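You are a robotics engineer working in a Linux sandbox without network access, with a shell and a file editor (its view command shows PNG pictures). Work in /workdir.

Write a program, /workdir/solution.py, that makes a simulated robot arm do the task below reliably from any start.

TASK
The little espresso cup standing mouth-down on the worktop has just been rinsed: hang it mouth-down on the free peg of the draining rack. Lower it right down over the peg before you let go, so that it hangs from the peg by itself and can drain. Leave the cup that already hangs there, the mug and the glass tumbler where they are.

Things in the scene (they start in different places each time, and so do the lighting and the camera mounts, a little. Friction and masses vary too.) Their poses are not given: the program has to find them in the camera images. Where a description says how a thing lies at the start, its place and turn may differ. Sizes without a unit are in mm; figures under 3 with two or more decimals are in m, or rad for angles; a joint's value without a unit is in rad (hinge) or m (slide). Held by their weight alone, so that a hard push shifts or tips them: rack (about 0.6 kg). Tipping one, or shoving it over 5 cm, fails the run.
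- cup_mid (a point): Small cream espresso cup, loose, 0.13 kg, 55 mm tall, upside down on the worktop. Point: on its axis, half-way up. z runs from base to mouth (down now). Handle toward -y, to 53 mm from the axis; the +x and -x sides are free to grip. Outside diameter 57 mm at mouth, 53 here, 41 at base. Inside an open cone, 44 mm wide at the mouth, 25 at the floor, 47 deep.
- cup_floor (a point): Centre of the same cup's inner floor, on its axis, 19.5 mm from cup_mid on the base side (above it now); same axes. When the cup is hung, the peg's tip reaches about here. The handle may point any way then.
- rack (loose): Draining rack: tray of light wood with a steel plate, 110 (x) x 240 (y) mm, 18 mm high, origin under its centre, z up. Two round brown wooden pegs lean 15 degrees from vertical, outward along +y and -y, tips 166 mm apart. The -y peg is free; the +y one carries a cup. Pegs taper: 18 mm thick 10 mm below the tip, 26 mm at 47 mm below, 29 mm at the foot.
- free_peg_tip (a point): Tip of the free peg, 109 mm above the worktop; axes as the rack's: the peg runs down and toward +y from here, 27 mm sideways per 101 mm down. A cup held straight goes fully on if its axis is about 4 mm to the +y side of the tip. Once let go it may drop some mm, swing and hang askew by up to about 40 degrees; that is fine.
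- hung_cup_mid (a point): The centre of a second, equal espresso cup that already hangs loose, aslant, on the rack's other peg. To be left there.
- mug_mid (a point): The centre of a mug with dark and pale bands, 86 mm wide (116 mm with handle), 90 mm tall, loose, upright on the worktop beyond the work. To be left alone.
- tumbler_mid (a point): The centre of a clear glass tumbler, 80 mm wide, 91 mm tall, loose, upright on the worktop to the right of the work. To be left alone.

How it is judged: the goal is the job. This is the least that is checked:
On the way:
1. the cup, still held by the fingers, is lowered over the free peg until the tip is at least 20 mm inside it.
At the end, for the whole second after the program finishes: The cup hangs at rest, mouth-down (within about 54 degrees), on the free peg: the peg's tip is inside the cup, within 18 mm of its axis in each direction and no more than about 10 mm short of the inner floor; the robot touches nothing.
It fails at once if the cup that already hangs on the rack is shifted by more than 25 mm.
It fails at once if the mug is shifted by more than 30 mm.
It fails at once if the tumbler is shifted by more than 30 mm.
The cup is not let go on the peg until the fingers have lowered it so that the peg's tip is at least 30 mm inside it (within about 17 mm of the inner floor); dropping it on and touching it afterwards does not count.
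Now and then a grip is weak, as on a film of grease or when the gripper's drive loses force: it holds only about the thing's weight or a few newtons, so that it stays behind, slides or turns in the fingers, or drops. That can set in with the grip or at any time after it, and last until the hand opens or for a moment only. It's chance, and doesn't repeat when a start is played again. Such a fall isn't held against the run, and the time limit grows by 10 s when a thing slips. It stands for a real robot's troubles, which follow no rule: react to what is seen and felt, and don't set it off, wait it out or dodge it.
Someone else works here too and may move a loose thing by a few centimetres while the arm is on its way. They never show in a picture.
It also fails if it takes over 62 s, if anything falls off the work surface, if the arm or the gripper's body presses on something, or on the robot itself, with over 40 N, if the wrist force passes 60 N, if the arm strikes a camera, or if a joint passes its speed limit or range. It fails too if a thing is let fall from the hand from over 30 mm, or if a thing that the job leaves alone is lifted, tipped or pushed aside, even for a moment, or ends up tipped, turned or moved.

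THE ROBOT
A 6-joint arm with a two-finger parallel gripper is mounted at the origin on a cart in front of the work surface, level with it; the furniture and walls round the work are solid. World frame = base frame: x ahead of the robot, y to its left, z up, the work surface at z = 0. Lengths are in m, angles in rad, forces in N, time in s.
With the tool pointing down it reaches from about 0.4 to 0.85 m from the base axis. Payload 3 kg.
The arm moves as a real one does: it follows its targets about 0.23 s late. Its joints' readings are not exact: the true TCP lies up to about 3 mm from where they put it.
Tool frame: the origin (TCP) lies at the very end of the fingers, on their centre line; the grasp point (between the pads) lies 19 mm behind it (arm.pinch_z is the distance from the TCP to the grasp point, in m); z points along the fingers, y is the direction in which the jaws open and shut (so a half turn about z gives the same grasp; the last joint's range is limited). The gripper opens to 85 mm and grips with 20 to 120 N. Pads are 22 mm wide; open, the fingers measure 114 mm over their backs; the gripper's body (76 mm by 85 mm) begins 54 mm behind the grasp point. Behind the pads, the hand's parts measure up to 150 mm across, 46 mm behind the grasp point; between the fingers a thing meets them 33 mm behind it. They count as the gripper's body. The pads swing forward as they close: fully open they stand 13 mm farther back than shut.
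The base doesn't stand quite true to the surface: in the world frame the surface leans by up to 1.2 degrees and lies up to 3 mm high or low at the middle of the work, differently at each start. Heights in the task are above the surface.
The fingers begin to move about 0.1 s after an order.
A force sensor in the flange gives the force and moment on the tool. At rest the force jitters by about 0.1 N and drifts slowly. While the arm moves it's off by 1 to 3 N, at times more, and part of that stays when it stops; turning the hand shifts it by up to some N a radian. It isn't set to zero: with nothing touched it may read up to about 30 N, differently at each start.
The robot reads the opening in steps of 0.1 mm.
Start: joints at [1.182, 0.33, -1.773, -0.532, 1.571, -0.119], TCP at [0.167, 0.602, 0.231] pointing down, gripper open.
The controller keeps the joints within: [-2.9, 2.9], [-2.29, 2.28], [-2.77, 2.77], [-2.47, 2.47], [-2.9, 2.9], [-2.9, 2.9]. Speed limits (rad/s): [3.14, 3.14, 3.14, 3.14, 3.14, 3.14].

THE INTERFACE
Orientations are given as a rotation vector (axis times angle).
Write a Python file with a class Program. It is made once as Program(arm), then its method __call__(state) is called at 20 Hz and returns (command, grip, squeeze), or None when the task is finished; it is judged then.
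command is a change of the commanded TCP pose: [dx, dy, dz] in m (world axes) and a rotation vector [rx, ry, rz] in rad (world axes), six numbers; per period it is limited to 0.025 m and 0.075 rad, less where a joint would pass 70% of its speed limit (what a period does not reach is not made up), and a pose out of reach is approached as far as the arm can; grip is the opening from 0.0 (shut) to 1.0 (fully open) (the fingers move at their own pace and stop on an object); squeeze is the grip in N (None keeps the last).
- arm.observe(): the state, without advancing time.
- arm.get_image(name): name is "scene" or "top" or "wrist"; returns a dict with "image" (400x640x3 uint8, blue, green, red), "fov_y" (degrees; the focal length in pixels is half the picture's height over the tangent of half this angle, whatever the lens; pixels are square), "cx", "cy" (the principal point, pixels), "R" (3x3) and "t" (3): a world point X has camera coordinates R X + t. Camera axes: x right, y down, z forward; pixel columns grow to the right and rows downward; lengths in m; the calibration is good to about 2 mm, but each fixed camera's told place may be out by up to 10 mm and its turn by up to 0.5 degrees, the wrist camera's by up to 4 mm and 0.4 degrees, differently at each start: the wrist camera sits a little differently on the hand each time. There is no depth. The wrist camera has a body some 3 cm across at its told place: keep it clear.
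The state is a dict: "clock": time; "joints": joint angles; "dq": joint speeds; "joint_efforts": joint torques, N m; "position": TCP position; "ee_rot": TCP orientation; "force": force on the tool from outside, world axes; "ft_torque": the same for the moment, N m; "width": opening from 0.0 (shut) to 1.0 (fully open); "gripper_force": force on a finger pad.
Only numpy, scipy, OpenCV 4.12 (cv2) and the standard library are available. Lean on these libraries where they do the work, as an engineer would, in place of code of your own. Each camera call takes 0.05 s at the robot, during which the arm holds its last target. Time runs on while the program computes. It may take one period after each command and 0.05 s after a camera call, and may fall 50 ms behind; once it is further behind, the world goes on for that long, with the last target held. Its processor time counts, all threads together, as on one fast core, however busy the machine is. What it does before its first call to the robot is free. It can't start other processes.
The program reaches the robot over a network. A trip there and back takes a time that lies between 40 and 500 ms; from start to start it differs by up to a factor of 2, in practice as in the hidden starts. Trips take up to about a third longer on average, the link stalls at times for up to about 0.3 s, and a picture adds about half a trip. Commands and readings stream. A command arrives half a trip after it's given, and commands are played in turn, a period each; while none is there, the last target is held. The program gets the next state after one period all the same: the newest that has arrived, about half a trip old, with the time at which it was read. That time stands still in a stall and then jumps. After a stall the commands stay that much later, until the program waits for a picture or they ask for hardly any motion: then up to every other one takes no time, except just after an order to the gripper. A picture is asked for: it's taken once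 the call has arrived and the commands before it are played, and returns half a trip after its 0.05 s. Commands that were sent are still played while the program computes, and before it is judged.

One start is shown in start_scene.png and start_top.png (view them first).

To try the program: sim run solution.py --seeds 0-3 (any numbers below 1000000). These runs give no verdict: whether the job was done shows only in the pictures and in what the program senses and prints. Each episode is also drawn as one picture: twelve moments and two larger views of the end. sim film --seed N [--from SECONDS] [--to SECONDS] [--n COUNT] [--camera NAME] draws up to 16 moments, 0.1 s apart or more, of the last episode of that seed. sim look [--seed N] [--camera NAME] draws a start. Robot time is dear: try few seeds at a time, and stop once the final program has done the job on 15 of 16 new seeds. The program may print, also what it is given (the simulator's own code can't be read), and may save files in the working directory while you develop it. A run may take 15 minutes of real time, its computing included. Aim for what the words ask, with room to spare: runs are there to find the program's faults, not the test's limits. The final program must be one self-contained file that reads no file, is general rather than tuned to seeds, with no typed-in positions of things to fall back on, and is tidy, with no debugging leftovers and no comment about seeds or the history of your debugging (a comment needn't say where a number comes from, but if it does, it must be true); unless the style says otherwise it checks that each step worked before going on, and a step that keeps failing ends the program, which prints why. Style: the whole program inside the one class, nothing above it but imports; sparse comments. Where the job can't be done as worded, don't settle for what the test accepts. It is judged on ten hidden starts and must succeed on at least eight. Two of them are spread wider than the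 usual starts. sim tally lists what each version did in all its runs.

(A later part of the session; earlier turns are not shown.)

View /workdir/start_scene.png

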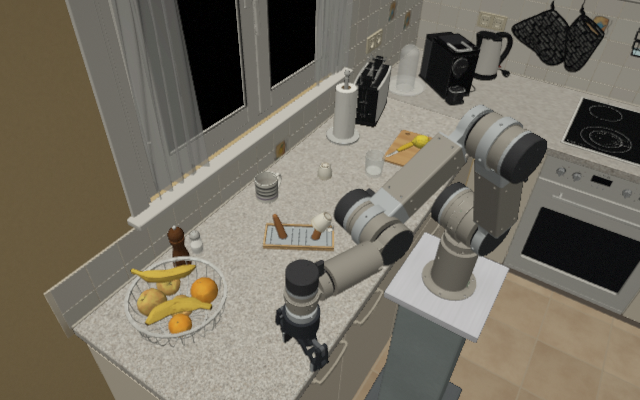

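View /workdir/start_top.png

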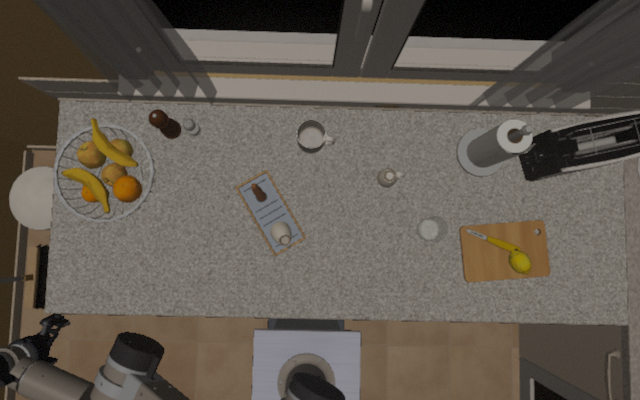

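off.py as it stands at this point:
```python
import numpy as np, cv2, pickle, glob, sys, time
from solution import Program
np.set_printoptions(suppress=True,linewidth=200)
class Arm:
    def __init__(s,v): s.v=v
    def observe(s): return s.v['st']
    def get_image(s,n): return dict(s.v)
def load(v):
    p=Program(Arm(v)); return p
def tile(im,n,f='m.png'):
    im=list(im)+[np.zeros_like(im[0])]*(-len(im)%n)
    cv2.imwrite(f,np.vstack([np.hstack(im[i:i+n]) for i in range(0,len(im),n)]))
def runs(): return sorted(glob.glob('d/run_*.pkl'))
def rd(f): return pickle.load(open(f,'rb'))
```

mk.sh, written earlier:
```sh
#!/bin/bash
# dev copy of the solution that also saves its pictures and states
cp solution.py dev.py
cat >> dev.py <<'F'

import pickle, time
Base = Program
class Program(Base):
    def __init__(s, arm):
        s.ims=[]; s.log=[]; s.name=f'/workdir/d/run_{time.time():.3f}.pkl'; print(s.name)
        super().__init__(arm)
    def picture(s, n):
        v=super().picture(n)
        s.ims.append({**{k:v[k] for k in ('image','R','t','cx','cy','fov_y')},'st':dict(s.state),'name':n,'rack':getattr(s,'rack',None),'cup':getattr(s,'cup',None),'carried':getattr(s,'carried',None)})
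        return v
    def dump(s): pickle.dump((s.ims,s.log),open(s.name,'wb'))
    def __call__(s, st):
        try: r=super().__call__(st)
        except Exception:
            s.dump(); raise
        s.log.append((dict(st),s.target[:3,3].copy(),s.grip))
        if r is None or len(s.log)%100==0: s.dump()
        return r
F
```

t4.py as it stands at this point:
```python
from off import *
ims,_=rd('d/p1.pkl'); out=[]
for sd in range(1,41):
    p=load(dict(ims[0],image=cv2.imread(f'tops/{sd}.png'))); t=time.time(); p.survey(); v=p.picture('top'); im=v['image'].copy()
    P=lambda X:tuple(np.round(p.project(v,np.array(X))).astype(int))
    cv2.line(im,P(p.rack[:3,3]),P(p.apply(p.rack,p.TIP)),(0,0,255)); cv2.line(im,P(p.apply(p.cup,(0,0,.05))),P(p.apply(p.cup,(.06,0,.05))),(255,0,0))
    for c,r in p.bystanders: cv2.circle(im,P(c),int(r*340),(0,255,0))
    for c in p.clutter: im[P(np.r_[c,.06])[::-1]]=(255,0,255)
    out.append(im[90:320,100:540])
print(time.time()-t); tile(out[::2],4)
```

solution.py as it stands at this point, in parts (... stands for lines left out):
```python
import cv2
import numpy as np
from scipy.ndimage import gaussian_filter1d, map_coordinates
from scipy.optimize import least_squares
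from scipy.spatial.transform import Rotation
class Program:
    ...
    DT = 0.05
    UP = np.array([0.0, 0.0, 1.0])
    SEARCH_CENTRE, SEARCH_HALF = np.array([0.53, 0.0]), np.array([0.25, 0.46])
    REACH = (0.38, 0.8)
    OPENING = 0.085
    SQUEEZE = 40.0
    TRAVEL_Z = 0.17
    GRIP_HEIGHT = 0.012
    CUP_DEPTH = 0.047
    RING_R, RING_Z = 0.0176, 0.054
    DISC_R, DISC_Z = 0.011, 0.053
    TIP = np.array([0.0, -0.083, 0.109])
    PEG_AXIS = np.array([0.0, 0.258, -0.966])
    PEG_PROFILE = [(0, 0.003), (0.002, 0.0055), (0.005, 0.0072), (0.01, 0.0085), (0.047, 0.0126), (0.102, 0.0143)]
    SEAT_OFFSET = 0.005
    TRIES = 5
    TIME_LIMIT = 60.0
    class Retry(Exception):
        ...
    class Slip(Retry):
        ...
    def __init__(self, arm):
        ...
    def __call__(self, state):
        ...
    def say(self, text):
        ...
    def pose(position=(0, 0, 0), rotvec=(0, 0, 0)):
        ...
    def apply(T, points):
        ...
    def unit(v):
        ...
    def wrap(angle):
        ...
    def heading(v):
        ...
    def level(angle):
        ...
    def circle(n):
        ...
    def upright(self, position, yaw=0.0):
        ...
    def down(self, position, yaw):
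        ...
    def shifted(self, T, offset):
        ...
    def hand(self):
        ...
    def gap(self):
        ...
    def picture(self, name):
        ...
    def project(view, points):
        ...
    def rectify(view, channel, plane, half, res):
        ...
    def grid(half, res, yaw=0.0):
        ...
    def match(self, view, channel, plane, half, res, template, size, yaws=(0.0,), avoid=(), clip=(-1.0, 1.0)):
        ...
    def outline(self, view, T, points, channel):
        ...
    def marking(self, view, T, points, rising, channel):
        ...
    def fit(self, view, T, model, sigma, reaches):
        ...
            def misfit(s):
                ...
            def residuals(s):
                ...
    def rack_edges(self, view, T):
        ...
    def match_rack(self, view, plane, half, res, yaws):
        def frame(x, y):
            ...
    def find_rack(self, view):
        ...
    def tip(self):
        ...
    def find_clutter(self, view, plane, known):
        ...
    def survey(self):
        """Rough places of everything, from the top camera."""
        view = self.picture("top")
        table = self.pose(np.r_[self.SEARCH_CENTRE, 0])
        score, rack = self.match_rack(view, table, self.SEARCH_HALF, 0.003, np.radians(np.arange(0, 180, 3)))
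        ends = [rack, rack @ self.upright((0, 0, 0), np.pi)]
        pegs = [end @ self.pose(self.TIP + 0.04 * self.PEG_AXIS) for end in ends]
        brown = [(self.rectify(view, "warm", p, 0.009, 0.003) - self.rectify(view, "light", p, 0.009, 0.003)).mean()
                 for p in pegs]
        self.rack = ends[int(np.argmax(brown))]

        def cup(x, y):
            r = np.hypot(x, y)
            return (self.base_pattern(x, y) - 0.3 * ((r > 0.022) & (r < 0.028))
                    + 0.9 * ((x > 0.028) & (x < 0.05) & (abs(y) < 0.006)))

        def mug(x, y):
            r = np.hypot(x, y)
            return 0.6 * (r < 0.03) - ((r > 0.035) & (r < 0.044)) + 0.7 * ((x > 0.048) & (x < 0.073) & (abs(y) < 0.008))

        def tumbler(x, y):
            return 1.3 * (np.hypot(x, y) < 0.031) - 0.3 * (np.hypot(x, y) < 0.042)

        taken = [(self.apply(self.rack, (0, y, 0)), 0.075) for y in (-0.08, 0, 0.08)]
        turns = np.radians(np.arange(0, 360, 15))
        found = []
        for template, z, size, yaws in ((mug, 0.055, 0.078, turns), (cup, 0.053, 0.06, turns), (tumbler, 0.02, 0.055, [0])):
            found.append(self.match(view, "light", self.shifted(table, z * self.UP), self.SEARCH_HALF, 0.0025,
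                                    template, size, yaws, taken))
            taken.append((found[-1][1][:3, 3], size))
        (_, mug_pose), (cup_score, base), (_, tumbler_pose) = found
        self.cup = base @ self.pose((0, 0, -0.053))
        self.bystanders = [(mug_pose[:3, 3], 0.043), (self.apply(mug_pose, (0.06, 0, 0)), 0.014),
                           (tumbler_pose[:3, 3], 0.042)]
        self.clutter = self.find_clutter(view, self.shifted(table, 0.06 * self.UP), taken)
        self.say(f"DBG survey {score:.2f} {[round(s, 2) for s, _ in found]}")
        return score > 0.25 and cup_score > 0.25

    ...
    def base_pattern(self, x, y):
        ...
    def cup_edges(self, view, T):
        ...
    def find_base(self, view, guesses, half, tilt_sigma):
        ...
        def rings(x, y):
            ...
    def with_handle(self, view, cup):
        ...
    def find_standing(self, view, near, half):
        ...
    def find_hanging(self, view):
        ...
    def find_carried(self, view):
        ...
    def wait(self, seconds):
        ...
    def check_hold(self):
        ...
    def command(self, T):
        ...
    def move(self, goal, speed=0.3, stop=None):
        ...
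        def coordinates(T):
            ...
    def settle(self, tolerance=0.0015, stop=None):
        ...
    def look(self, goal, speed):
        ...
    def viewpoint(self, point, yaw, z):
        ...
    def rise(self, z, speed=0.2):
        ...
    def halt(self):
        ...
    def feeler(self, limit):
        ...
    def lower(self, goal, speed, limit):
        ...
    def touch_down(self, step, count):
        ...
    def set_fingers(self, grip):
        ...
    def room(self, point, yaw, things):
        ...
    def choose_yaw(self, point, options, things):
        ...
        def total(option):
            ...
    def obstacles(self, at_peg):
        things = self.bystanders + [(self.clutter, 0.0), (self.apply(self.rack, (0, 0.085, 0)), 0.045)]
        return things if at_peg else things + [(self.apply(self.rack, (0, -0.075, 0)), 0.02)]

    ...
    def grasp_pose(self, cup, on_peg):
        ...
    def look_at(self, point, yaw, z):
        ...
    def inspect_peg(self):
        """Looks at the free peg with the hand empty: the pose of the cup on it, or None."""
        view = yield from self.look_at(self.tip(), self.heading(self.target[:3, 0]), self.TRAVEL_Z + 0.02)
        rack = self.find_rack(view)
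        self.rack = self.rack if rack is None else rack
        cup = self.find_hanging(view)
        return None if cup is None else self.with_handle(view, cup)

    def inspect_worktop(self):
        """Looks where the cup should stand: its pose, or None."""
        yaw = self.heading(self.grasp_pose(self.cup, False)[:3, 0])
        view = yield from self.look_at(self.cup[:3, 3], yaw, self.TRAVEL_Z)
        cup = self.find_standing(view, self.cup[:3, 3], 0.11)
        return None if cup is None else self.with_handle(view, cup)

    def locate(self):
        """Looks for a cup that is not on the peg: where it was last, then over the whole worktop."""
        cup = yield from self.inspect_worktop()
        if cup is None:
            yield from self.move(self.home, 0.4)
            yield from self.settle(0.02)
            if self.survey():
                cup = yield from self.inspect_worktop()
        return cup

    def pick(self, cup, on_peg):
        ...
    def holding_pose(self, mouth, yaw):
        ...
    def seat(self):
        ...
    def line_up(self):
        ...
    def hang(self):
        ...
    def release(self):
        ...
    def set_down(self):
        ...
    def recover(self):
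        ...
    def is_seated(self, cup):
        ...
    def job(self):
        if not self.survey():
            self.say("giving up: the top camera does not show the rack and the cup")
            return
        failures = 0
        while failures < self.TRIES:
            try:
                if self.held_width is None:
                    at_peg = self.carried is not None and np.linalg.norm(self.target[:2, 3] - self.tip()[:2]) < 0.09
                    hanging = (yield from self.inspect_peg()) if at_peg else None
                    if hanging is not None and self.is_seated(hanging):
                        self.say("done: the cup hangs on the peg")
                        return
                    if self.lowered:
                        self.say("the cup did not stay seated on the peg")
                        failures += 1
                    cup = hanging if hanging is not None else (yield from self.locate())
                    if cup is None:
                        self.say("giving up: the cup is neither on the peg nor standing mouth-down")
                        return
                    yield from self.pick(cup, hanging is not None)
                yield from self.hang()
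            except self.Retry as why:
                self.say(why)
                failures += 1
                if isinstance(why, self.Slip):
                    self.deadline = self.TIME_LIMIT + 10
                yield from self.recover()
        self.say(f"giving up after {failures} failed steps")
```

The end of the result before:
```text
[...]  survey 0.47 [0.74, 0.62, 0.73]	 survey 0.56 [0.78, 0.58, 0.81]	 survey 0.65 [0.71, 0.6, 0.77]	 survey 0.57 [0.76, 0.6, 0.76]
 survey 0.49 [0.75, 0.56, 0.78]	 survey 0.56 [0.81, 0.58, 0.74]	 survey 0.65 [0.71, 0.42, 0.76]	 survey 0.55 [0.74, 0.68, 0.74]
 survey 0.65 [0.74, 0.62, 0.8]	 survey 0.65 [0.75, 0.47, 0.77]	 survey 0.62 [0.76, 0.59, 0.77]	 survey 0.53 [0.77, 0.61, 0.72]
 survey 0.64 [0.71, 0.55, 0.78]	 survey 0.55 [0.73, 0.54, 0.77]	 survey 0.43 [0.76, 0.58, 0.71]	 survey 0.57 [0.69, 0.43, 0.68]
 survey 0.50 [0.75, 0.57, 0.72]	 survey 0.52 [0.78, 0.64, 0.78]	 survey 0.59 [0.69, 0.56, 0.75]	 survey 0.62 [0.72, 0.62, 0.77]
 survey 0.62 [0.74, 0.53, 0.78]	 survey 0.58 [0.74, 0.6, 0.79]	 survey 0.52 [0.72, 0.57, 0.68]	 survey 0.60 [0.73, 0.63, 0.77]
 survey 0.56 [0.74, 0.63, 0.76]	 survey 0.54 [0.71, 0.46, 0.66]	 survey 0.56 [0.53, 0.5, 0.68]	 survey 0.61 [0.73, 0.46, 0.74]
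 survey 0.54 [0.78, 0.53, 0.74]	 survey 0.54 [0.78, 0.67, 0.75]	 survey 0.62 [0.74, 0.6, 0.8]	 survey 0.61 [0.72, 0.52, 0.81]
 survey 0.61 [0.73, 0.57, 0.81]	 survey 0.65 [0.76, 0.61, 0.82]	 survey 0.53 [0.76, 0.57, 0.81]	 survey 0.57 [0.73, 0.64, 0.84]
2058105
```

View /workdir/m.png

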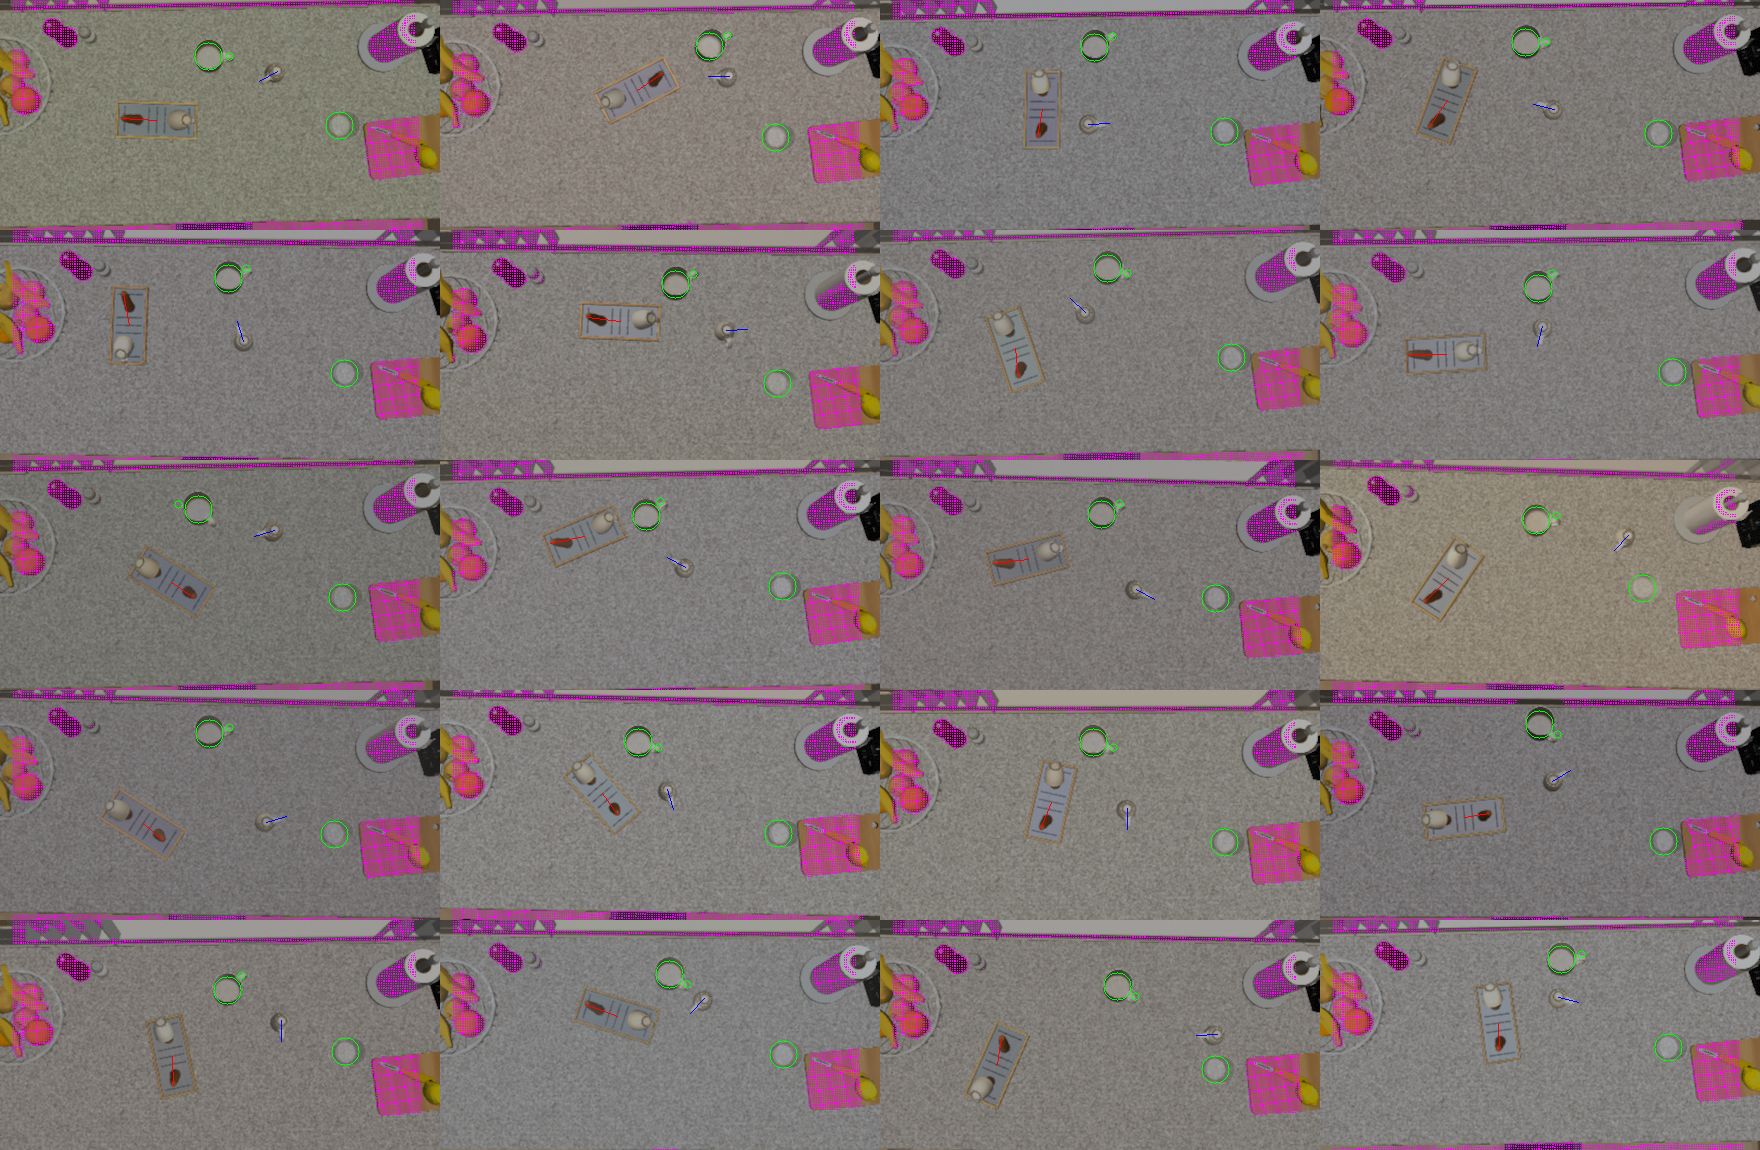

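```bash
cd /workdir; python3 - <<'E'
s=open('solution.py').read()
def rep(a,b):
    global s
    assert s.count(a)==1,a
    s=s.replace(a,b)
rep("(self.clutter, 0.0)","(self.clutter, 0.02)")
rep('''            return 0.6 * (r < 0.03) - ((r > 0.035) & (r < 0.044)) + 0.7 * ((x > 0.048) & (x < 0.073) & (abs(y) < 0.008))
''','''            handle = (x > 0.042) & (x < 0.07) & (abs(y) < 0.008)
            return np.where(handle, 0.8, 0.6 * (r < 0.03) - ((r > 0.035) & (r < 0.044)))
''')
a=s.index("        found = []"); b=s.index("    # The cup\n")
s=s[:a]+'''
        def claim(template, z, size, yaws):
            quality, T = self.match(view, "light", self.shifted(table, z * self.UP), self.SEARCH_HALF, 0.0025,
                                    template, size, yaws, taken)
            taken.append((T[:3, 3], size))
            self.say(f"DBG {template.__name__} {quality:.2f} {T[:2, 3].round(3)}")
            return quality, self.shifted(T, -z * self.UP)

        _, mug_pose = claim(mug, 0.055, 0.078, turns)
        cups = [claim(cup, self.DISC_Z, 0.06, turns)]
        _, tumbler_pose = claim(tumbler, 0.02, 0.055, [0.0])
        self.bystanders = [(mug_pose[:3, 3], 0.043), (self.apply(mug_pose, (0.06, 0, 0)), 0.014),
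                           (tumbler_pose[:3, 3], 0.042)]
        self.clutter = self.find_clutter(view, self.shifted(table, 0.06 * self.UP), taken)
        cups.append(claim(cup, self.DISC_Z, 0.06, turns))
        return [T for quality, T in cups if quality > 0.25] if score > 0.25 else []

'''+s[b:]
rep('''"""Rough places of everything, from the top camera."""''','''"""Notes the rough places of things from the top camera; returns likely poses of the cup."""''')
rep('''    def inspect_worktop(self):
        """Looks where the cup should stand: its pose, or None."""
        yaw = self.heading(self.grasp_pose(self.cup, False)[:3, 0])
        view = yield from self.look_at(self.cup[:3, 3], yaw, self.TRAVEL_Z)
        cup = self.find_standing(view, self.cup[:3, 3], 0.11)
''','''    def inspect_worktop(self, guess):
        """Looks where the cup may stand: its pose, or None."""
        yaw = self.heading(self.grasp_pose(guess, False)[:3, 0])
        view = yield from self.look_at(guess[:3, 3], yaw, self.TRAVEL_Z)
        cup = self.find_standing(view, guess[:3, 3], 0.11)
''')
a=s.index("        cup = yield from self.inspect_worktop()\n        if cup is None"); b=s.index("    def pick(")
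s=s[:a]+'''        if self.cup is not None:
            cup = yield from self.inspect_worktop(self.cup)
            if cup is not None:
                return cup
            yield from self.move(self.home, 0.4)
            yield from self.settle(0.02)
        for guess in self.survey():
            cup = yield from self.inspect_worktop(guess)
            if cup is not None:
                return cup
        return None

'''+s[b:]
rep('''        if not self.survey():
            self.say("giving up: the top camera does not show the rack and the cup")
            return
''','')
rep('"giving up: the cup is neither on the peg nor standing mouth-down"','"giving up: cannot see both the rack and a cup that stands mouth-down"')
open('solution.py','w').write(s)
t=open('t4.py').read().replace("p.survey();","p.say=lambda *a:0; p.cup=p.survey()[0];").replace("tile(out[::2],4)","tile([o[:130,120:320] for o in out],8)")
open('t4.py','w').write(t)
E
python3 t4.py; ./mk.sh;  sim run dev.py --seeds 32,39,38,35 | grep -v 'DBG \(mug\|tumb\)'
```

View /workdir/m.png

```text
0.510582447052002
seed 32: ran (71.5 s, 0.37 s of it while the program computed)
  peaks (forces smoothed over 0.04 s; joint_speed as a share of its limit): {'wrist_N': 26.17, 'joint_speed': 0.42}
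  printed:
    /workdir/d/run_1799221991.966.pkl
      0.2 s: DBG cup 0.46 [ 0.455 -0.242]
      0.2 s: DBG cup 0.25 [ 0.528 -0.26 ]
      4.4 s: DBG base 0.80 [0.98 1.  ] [ 0.4542 -0.2629  0.002 ] [ 0. -0.  1.]
      4.4 s: DBG handle 0.11 -0.24
      4.7 s: DBG room 0.013 skew 140
      6.5 s: DBG base 0.81 [0.9 1. ] [ 0.4552 -0.2638  0.0005] [ 0. -0.  1.]
     14.9 s: DBG base 0.48 [0.83 0.73] [0.3723 0.1278 0.1583] [0.004 0.007 1.   ]
     14.9 s: the cup does not sit right in the fingers
     16.4 s: DBG base 0.47 [0.8  0.73] [0.3719 0.1274 0.1616] [0.002 0.009 1.   ]
     16.4 s: the cup does not sit right in the fingers
     36.9 s: DBG base 0.80 [0.98 1.  ] [ 0.4553 -0.2637  0.0016] [0. 0. 1.]
     36.9 s: DBG handle 0.14 -0.24
     37.7 s: DBG room 0.013 skew 10
     39.5 s: DBG base 0.84 [1. 1.] [ 4.562e-01 -2.635e-01  1.000e-04] [0.    0.001 1.   ]
     43.0 s: the cup slipped in the fingers
     44.4 s: DBG base 0.48 [0.77 0.63] [ 0.4613 -0.2548  0.0757] [-0.106 -0.167  0.98 ]
     44.4 s: the cup does not sit right in the fingers
     60.0 s: DBG base 0.78 [1. 1.] [ 0.4558 -0.2652  0.0015] [-0.  0.  1.]
     60.0 s: DBG handle 0.18 -0.23
     60.9 s: DBG room 0.012 skew 10
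     62.7 s: DBG base 0.84 [0.98 1.  ] [ 4.567e-01 -2.651e-01  2.000e-04] [0. 0. 1.]
     70.0 s: giving up: out of time
seed 39: ran (27.12 s, 0.65 s of it while the program computed)
  peaks (forces smoothed over 0.04 s; joint_speed as a share of its limit): {'wrist_N': 13.16, 'joint_speed': 0.25}
  printed:
    /workdir/d/run_1799221992.712.pkl
      0.3 s: DBG cup 0.59 [ 0.622 -0.062]
      0.3 s: DBG cup 0.32 [ 0.608 -0.143]
      4.2 s: DBG base 0.83 [1. 1.] [ 6.21e-01 -6.29e-02  1.00e-04] [-0. -0.  1.]
      4.2 s: DBG handle 0.15 -0.24
      4.6 s: DBG room 0.024 skew 140
      6.5 s: DBG base 0.85 [1. 1.] [ 0.6213 -0.0633 -0.0008] [-0. -0.  1.]
     13.9 s: DBG base 0.55 [0.8  0.87] [0.4197 0.097  0.158 ] [ 0.004 -0.018  1.   ]
     13.9 s: DBG carried [-0.0004  0.0024  0.0125] [ 0.001  0.018 -1.   ]
     13.9 s: DBG rack [1.   0.98 0.89] [0.4661 0.109  0.1122] [-0.008 -0.011  1.   ]
     15.7 s: DBG base 0.55 [0.95 0.92] [0.4706 0.1104 0.1278] [0.003 0.002 1.   ]
     15.7 s: DBG carried [-0.0011  0.0024  0.0126] [ 0.006  0.017 -1.   ]
     15.7 s: DBG rack [0.8  0.46 0.84] [0.467  0.1098 0.1125] [-0.002 -0.003  1.   ]
     21.7 s: DBG seated True [-0.0001  0.0003 -0.0031]
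     25.6 s: DBG rack [0.9  0.19 0.75] [0.4672 0.1099 0.1124] [ 0.001 -0.001  1.   ]
     25.6 s: DBG base 0.77 [1. 1.] [0.4603 0.0995 0.066 ] [0.226 0.213 0.951]
     25.6 s: DBG tip in cup [-0.004  -0.      0.0479]
     25.6 s: DBG handle -0.09 -0.34
     25.6 s: done: the cup hangs on the peg
seed 38: ran (61.48 s, 0.46 s of it while the program computed)
  peaks (forces smoothed over 0.04 s; joint_speed as a share of its limit): {'wrist_N': 24.14, 'joint_speed': 0.4}; upsets: ['cup was moved 34 mm at 2.6 s']
  printed:
    /workdir/d/run_1799221992.003.pkl
      0.2 s: DBG cup 0.63 [ 0.408 -0.122]
      0.2 s: DBG cup 0.27 [ 0.473 -0.298]
      4.0 s: DBG base 0.78 [1. 1.] [ 0.4078 -0.1663  0.0019] [0. 0. 1.]
      4.0 s: DBG handle 0.11 -0.19
      4.3 s: DBG room 0.125 skew 175
      6.0 s: DBG base 0.81 [1. 1.] [ 0.4085 -0.1668  0.0011] [-0.  0.  1.]
     13.6 s: DBG base 0.54 [0.98 0.87] [0.6715 0.0313 0.1568] [-0.014  0.014  1.   ]
     13.6 s: DBG carried [-0.0025  0.0022  0.0138] [ 0.02  -0.005 -1.   ]
     13.6 s: DBG rack [1.   0.96 0.89] [0.6373 0.0671 0.1118] [-0.006  0.013  1.   ]
     15.2 s: DBG base 0.49 [1.   0.83] [0.6356 0.0705 0.1272] [-0.001  0.002  1.   ]
     15.2 s: the cup does not sit right in the fingers
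     16.3 s: DBG base 0.49 [0.97 0.77] [0.634  0.0709 0.1295] [0.    0.002 1.   ]
     16.3 s: the cup does not sit right in the fingers
     35.8 s: DBG base 0.78 [1. 1.] [ 0.4047 -0.1666  0.0013] [-0.  0.  1.]
     35.8 s: DBG handle 0.19 -0.22
     37.8 s: DBG room 0.123 skew 180
     39.6 s: DBG base 0.81 [1. 1.] [ 0.4095 -0.1651  0.0011] [-0.  0.  1.]
     46.7 s: DBG base 0.55 [0.97 1.  ] [0.6678 0.0243 0.1565] [-0.016  0.01   1.   ]
     46.7 s: DBG carried [-0.0027  0.0019  0.014 ] [ 0.019 -0.007 -1.   ]
     46.7 s: DBG rack [0.99 1.   0.9 ] [0.6373 0.0671 0.1118] [-0.006  0.012  1.   ]
     48.3 s: DBG base 0.49 [0.98 0.77] [0.6359 0.0718 0.1277] [-0.011 -0.011  1.   ]
     48.3 s: the cup does not sit right in the fingers
     49.4 s: DBG base 0.49 [1.   0.78] [0.6343 0.0723 0.1299] [-0.01  -0.012  1.   ]
     49.4 s: the cup does not sit right in the fingers
     60.0 s: giving up: out of time
seed 35: ran (51.31 s, 0.38 s of it while the program computed)
  peaks (forces smoothed over 0.04 s; joint_speed as a share of its limit): {'wrist_N': 11.25, 'joint_speed': 0.41}; upsets: ['cup was moved 22 mm at 2.7 s']
  printed:
    /workdir/d/run_1799221993.112.pkl
      0.2 s: DBG cup 0.62 [ 0.63 -0.15]
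      0.2 s: DBG cup 0.26 [ 0.508 -0.342]
      4.0 s: DBG base 0.70 [1. 1.] [ 0.6317 -0.1717 -0.0038] [-0. -0.  1.]
      4.0 s: DBG handle 0.23 -0.19
      4.5 s: DBG room 0.031 skew 150
      6.4 s: DBG base 0.74 [1. 1.] [ 0.6312 -0.1714 -0.0049] [ 0. -0.  1.]
      9.1 s: the cup slipped in the fingers
     15.3 s: DBG base 0.67 [1. 1.] [ 0.6337 -0.1718 -0.0038] [ 0. -0.  1.]
     15.3 s: DBG handle 0.22 -0.16
     16.7 s: DBG room 0.030 skew 145
     18.5 s: DBG base 0.76 [1. 1.] [ 0.6303 -0.1714 -0.0048] [ 0. -0.  1.]
     21.2 s: the cup slipped in the fingers
     27.4 s: DBG base 0.67 [1. 1.] [ 0.6327 -0.1719 -0.0035] [ 0. -0.  1.]
     27.4 s: DBG handle 0.23 -0.19
     28.8 s: DBG room 0.030 skew 145
     30.6 s: DBG base 0.75 [1. 1.] [ 0.6294 -0.1716 -0.0047] [0. 0. 1.]
     38.5 s: DBG base 0.59 [1.   0.93] [0.6245 0.2399 0.1573] [-0.005 -0.017  1.   ]
     38.5 s: DBG carried [-0.002   0.0016  0.0135] [ 0.019 -0.001 -1.   ]
     38.5 s: DBG rack [0.99 1.   0.88] [0.6091 0.1893 0.1105] [ 0.004 -0.002  1.   ]
     40.3 s: DBG base 0.62 [1.   0.97] [0.6073 0.1855 0.126 ] [ 0.008 -0.     1.   ]
     40.3 s: DBG carried [-0.0023  0.0021  0.0136] [ 0.018 -0.008 -1.   ]
     40.3 s: DBG rack [0.82 0.43 0.86] [0.6085 0.1897 0.1099] [ 0.001 -0.002  1.   ]
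     46.1 s: DBG seated True [-0.      0.0006 -0.0027]
     49.8 s: DBG rack [0.92 0.11 0.74] [0.6087 0.1892 0.1103] [ 0.001 -0.002  1.   ]
     49.8 s: DBG base 0.79 [1. 1.] [0.602  0.2028 0.0649] [ 0.09  -0.346  0.934]
     49.8 s: DBG tip in cup [0.0024 0.0031 0.0477]
     49.8 s: DBG handle -0.18 -0.33
     49.8 s: done: the cup hangs on the peg
seed 32 drawn, picture: /workdir/pics/film_18_32.png
seed 35 drawn, picture: /workdir/pics/film_18_35.png
seed 38 drawn, picture: /workdir/pics/film_18_38.png
seed 39 drawn, picture: /workdir/pics/film_18_39.png
4 run
```

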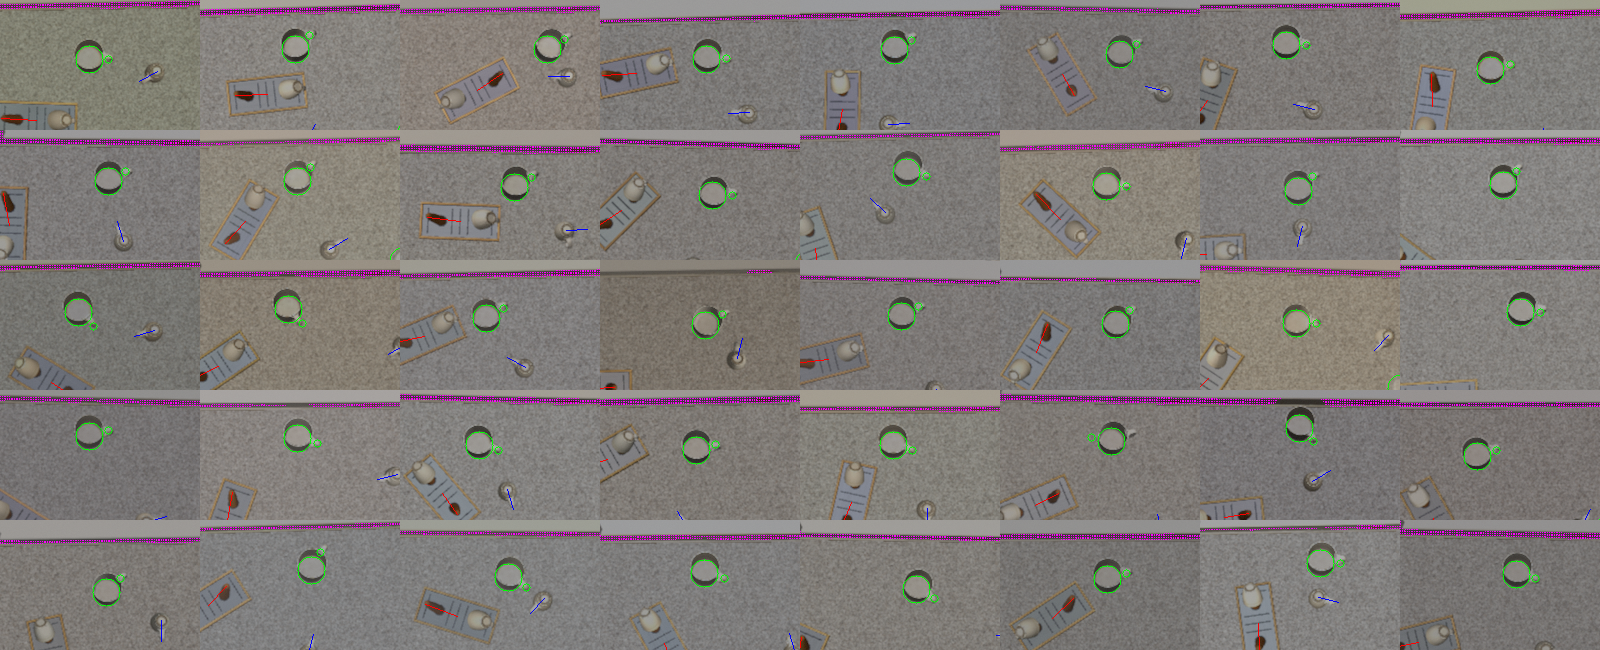

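```bash
cd /workdir; python3 -c "
from off import *
for f,ws in (('d/run_1799221993.112.pkl',[(8.2,9.9),(20.3,21.9),(32.4,33.6)]),('d/run_1799221991.966.pkl',[(41.3,44)])):
  ims,log=rd(f)
  for a,b in ws:
    print()
    for st,p,g in log:
      if a<st['clock']<b: print(round(st['clock'],2),p[2].round(4),st['position'][2].round(4),st['force'].round(1),g,round(st['width']*85,1),round(st['gripper_force'],1))
a=rd('d/run_1799221991.966.pkl')[0]; b=rd('d/run_1799221992.003.pkl')[0]; c=rd('d/run_1799221993.112.pkl')[0]
tile([v['image'] for v in (a[2],a[3],a[7],b[3],b[4],c[2],c[-3],c[-2],c[-1])],3)"
```

View /workdir/m.png

```text

8.22 0.0071 0.0082 [-6.2  3.  -1.3] 1.0 85.0 0.0
8.27 0.0071 0.008 [-6.5  2.8 -1.4] 0.0 85.0 0.0
8.32 0.0071 0.0078 [-6.7  3.4 -1.7] 0.0 85.0 0.0
8.37 0.0071 0.0077 [-6.5  2.9 -1.5] 0.0 85.0 0.0
8.41 0.0071 0.0077 [-6.5  2.7 -1.4] 0.0 85.0 0.0
8.47 0.0071 0.0077 [-6.4  2.9 -1.1] 0.0 85.0 0.0
8.49 0.0071 0.0077 [-6.4  2.6 -0.7] 0.0 85.0 0.0
8.57 0.0071 0.0077 [-6.3  2.8 -1.2] 0.0 83.6 0.0
8.62 0.0071 0.0077 [-6.1  2.6 -0.9] 0.0 78.4 0.0
8.67 0.0071 0.0077 [-6.   2.7 -1.1] 0.0 71.7 0.0
8.72 0.0071 0.0077 [-6.3  3.  -1.2] 0.0 64.8 0.0
8.78 0.0071 0.0077 [-6.   3.1 -0.7] 0.0 56.3 0.0
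8.82 0.0071 0.0081 [-6.9  3.5  4.2] 0.0 53.7 40.9
8.85 0.0071 0.0081 [-6.2  2.5  3.2] 0.0 53.7 41.2
8.92 0.0071 0.0082 [-6.3  2.6  3.4] 0.0 53.7 41.1
8.97 0.0071 0.0081 [-6.1  2.6  3.4] 0.0 53.7 41.1
9.01 0.0084 0.0082 [-6.5  1.9  3.7] 0.0 53.7 41.1
9.07 0.0108 0.0081 [-6.8  2.6 -0. ] 0.0 54.7 16.9
9.12 0.0108 0.0081 [-6.3  2.7 -0.2] 0.0 55.0 12.7
9.18 0.0108 0.0081 [-6.2  2.6 -0.3] 0.0 55.0 11.8
9.21 0.0108 0.0081 [-6.   2.7 -0.1] 0.0 55.1 11.7
9.27 0.0108 0.0081 [-6.   2.4 -0.2] 0.0 55.1 11.6
9.3 0.0108 0.0081 [-6.   2.8 -0.1] 0.0 55.1 11.6
9.37 0.0108 0.0081 [-6.   2.6 -0.3] 0.0 55.1 11.6
9.42 0.0108 0.0081 [-5.9  2.5 -0.5] 0.0 55.1 11.6
9.47 0.0108 0.0081 [-6.1  2.8  0.1] 0.0 55.1 11.6
9.51 0.0108 0.0081 [-5.4  2.3  0.4] 0.0 55.1 11.7
9.57 0.0108 0.0079 [-5.6  2.7 -0.4] 0.0 55.1 11.2
9.61 0.0108 0.0082 [-5.4  2.3 -0.5] 0.0 55.1 10.4
9.68 0.0108 0.0092 [-5.8  2.  -0.9] 0.0 55.1 7.8
9.72 0.0108 0.0097 [-6.   2.5 -0.7] 0.0 55.1 6.4
9.76 0.0108 0.0102 [-5.8  2.3 -0.9] 0.0 54.9 7.5
9.82 0.0108 0.0109 [-6.   1.8 -0.9] 0.0 54.6 11.2
9.86 0.0108 0.0111 [-6.5  1.6 -1.2] 0.0 54.4 11.5

20.31 0.0072 0.0083 [-5.3  2.  -0.8] 1.0 85.0 0.0
20.37 0.0072 0.008 [-5.6  2.7 -0.6] 0.0 85.0 0.0
20.42 0.0072 0.0079 [-5.3  2.9 -1.2] 0.0 85.0 0.0
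20.47 0.0072 0.0078 [-5.3  2.6 -0.8] 0.0 85.0 0.0
20.52 0.0072 0.0078 [-5.6  2.7 -0.9] 0.0 85.0 0.0
20.57 0.0072 0.0077 [-5.4  3.3 -0.8] 0.0 85.0 0.0
20.63 0.0072 0.0077 [-5.3  3.1 -0.8] 0.0 85.0 0.0
20.68 0.0072 0.0077 [-5.6  2.7 -1.3] 0.0 83.6 0.0
20.73 0.0072 0.0078 [-5.5  2.8 -1.2] 0.0 77.3 0.0
20.77 0.0072 0.0078 [-5.6  2.8 -1. ] 0.0 70.6 0.0
20.81 0.0072 0.0078 [-5.2  3.2 -1.2] 0.0 65.9 0.0
20.88 0.0072 0.0078 [-5.3  3.4 -0.8] 0.0 56.3 0.0
20.93 0.0072 0.0082 [-5.7  2.9  2.3] 0.0 53.7 41.4
20.98 0.0072 0.0082 [-5.   3.1  2.9] 0.0 53.7 41.2
21.02 0.0072 0.0082 [-5.1  3.1  2.8] 0.0 53.7 41.2
21.08 0.0085 0.0082 [-5.5  2.2  3. ] 0.0 53.7 41.2
21.12 0.0109 0.0082 [-5.6  2.1  3.2] 0.0 53.7 41.1
21.18 0.0109 0.0082 [-5.5  2.5 -0.7] 0.0 55.0 10.4
21.23 0.0109 0.0082 [-5.7  2.5 -0.8] 0.0 55.3 6.3
21.27 0.0109 0.0082 [-5.4  2.7 -0.9] 0.0 55.4 5.6
21.32 0.0109 0.0082 [-5.5  2.6 -1.2] 0.0 55.4 5.6
21.38 0.0109 0.0082 [-5.6  2.4 -0.9] 0.0 55.4 5.5
21.43 0.0109 0.0082 [-5.5  2.4 -1.1] 0.0 55.4 5.5
21.48 0.0109 0.0082 [-5.5  3.  -1.1] 0.0 55.4 5.5
21.52 0.0109 0.0082 [-5.7  2.7 -1.1] 0.0 55.4 5.5
21.57 0.0109 0.0082 [-5.1  2.4 -0.3] 0.0 55.4 5.6
21.62 0.0109 0.0079 [-5.2  2.2 -1.4] 0.0 55.4 5.3
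21.67 0.0109 0.0083 [-5.   2.6 -1.2] 0.0 55.4 4.6
21.72 0.0109 0.009 [-5.2  2.5 -1.2] 0.0 55.4 3.3
21.76 0.0109 0.0096 [-5.8  2.1 -1.2] 0.0 55.4 2.4
21.83 0.0109 0.0105 [-6.   2.6 -0.8] 0.0 55.1 4.9
21.87 0.0109 0.0108 [-6.   2.  -0.9] 0.0 55.0 5.3

32.43 0.0073 0.0083 [-5.4  2.  -0.5] 1.0 85.0 0.0
32.47 0.0073 0.0081 [-5.2  2.  -0. ] 0.0 85.0 0.0
32.52 0.0073 0.0079 [-5.   2.2 -0.1] 0.0 85.0 0.0
32.58 0.0073 0.0078 [-5.   2.1 -0.7] 0.0 85.0 0.0
32.62 0.0073 0.0078 [-4.8  2.1 -0.4] 0.0 85.0 0.0
32.66 0.0073 0.0078 [-4.9  2.3 -0.5] 0.0 85.0 0.0
32.73 0.0073 0.0078 [-5.1  1.9 -0.9] 0.0 85.0 0.0
32.77 0.0073 0.0078 [-5.1  2.3 -1.1] 0.0 84.5 0.0
32.83 0.0073 0.0078 [-5.1  2.4 -1. ] 0.0 78.4 0.0
32.88 0.0073 0.0078 [-5.3  2.  -1.1] 0.0 70.6 0.0
32.93 0.0073 0.0078 [-5.4  2.4 -1.3] 0.0 63.6 0.0
32.98 0.0073 0.0079 [-5.4  2.6 -0.7] 0.0 56.3 0.0
33.01 0.0073 0.0082 [-6.1  1.4  4.4] 0.0 53.8 41.4
33.08 0.0073 0.0083 [-6.3  2.2  3.4] 0.0 53.7 41.2
33.13 0.0073 0.0083 [-6.3  2.1  3.3] 0.0 53.7 41.2
33.17 0.0073 0.0083 [-6.2  1.7  3.5] 0.0 53.7 41.2
33.23 0.0085 0.0083 [-6.3  1.8  3.5] 0.0 53.7 41.2
33.28 0.011 0.0083 [-6.3  2.   3.7] 0.0 53.7 41.2
33.33 0.0147 0.0083 [-6.2  1.9  3.5] 0.0 53.7 41.2
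33.38 0.0196 0.0083 [-6.2  1.7  3.6] 0.0 53.7 41.2
33.43 0.0258 0.0083 [-6.3  1.8  3.5] 0.0 53.7 41.2
33.48 0.0332 0.0083 [-6.   1.8  3.5] 0.0 53.7 41.2
33.52 0.0406 0.0083 [-6.2  1.7  3.3] 0.0 53.7 41.2
33.58 0.048 0.0083 [-6.2  2.1  3.5] 0.0 53.7 41.2

41.34 0.0121 0.0166 [4.  1.4 6. ] 1.0 85.0 0.0
41.39 0.0121 0.0154 [4.  0.3 6.3] 1.0 85.0 0.0
41.44 0.0121 0.0145 [3.2 0.6 6. ] 1.0 85.0 0.0
41.49 0.0121 0.0138 [3.4 0.4 5.9] 1.0 85.0 0.0
41.55 0.0121 0.0133 [4.1 0.5 6.5] 1.0 85.0 0.0
41.59 0.0121 0.0131 [4.4 0.6 5.8] 0.0 85.0 0.0
41.64 0.0121 0.0129 [4.8 0.7 6.5] 0.0 85.0 0.0
41.68 0.0121 0.0128 [4.5 0.3 6.3] 0.0 85.0 0.0
41.75 0.0121 0.0128 [4.3 0.8 6.5] 0.0 85.0 0.0
41.78 0.0121 0.0127 [4.5 0.5 6.1] 0.0 85.0 0.0
41.85 0.0121 0.0127 [4.4 0.5 6.1] 0.0 85.0 0.0
41.89 0.0121 0.0127 [4.3 0.4 6. ] 0.0 82.6 0.0
41.92 0.0121 0.0127 [ 4.3 -0.2  6.1] 0.0 78.4 0.0
41.99 0.0121 0.0127 [4.1 0.5 5.5] 0.0 69.5 0.0
42.04 0.0121 0.0127 [4.1 0.1 6. ] 0.0 62.4 0.0
42.1 0.0121 0.0127 [-0.5  0.5 12.8] 0.0 53.8 12.7
42.15 0.0121 0.0132 [ 3.2  1.  11.8] 0.0 52.6 40.9
42.2 0.0121 0.0132 [ 2.9  1.2 11.7] 0.0 52.6 40.8
42.25 0.0121 0.0132 [ 3.   1.2 11.9] 0.0 52.6 40.8
42.3 0.0121 0.0132 [ 2.9  1.1 11.6] 0.0 52.6 40.8
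42.34 0.0133 0.0132 [ 3.1  0.9 11.6] 0.0 52.6 40.8
42.39 0.0157 0.0132 [ 3.2  1.2 11.6] 0.0 52.6 40.8
42.44 0.0193 0.0132 [ 3.2  1.4 11.5] 0.0 52.6 40.8
42.49 0.0241 0.0132 [ 3.   1.2 11.9] 0.0 52.6 40.8
42.53 0.0301 0.0132 [ 2.9  1.2 11.8] 0.0 52.6 40.8
42.58 0.0373 0.0132 [ 3.1  1.3 11.7] 0.0 52.6 40.8
42.65 0.0444 0.0132 [ 3.1  1.2 11.7] 0.0 52.6 40.8
42.7 0.0516 0.0132 [ 2.9  1.2 11.8] 0.0 52.6 40.8
42.73 0.0588 0.0133 [2.6 1.  6. ] 0.0 52.5 41.4
42.79 0.066 0.015 [3.5 0.2 3.1] 0.0 52.5 41.8
42.83 0.0731 0.0173 [3.9 0.7 2.9] 0.0 52.5 41.8
42.9 0.0803 0.0233 [4.1 0.8 3.4] 0.0 52.5 41.8
42.95 0.0875 0.029 [4.1 0.4 4.2] 0.0 52.5 41.8
42.99 0.0947 0.0342 [3.6 0.5 3.6] 0.0 52.5 41.8
43.04 0.0947 0.0406 [4.6 0.3 2.5] 0.0 50.3 42.4
43.09 0.0947 0.0472 [ 3.9 -0.6  3.3] 0.0 50.1 41.4
43.15 0.0947 0.0551 [5.1 0.2 4.1] 0.0 50.1 41.4
43.19 0.0947 0.0606 [ 3.2 -0.   4. ] 0.0 50.1 41.4
43.23 0.0947 0.0661 [3.9 0.5 3.5] 0.0 50.1 41.4
43.3 0.0947 0.0746 [4.2 1.1 5.1] 0.0 50.1 41.4
43.35 0.0947 0.08 [3.4 0.9 4.9] 0.0 50.1 41.4
43.39 0.0947 0.0834 [ 4.5 -0.2  4.3] 0.0 50.1 41.4
43.43 0.0947 0.0861 [4.3 0.8 4.3] 0.0 50.1 41.4
43.49 0.0947 0.0892 [4.2 0.1 4.7] 0.0 50.1 41.4
43.55 0.0947 0.0913 [4.2 0.5 4.2] 0.0 50.1 41.4
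43.6 0.0947 0.0925 [3.5 0.1 3.8] 0.0 50.1 41.4
43.64 0.0947 0.0932 [3.5 0.5 3.5] 0.0 50.1 41.4
43.69 0.0947 0.0938 [4.2 0.4 3.6] 0.0 50.1 41.4
43.74 0.0947 0.0942 [ 3.8 -0.4  3.5] 0.0 50.1 41.4
43.8 0.0947 0.0946 [ 3.9 -0.1  3.5] 0.0 50.1 41.4
43.84 0.0947 0.0947 [4.2 0.8 3. ] 0.0 50.1 41.4
43.9 0.0947 0.0949 [4.2 0.3 3.5] 0.0 50.1 41.4
43.92 0.0947 0.0949 [4.  0.5 3.2] 0.0 50.1 41.4
43.99 0.0947 0.095 [4.  0.3 3.3] 0.0 50.1 41.4
```

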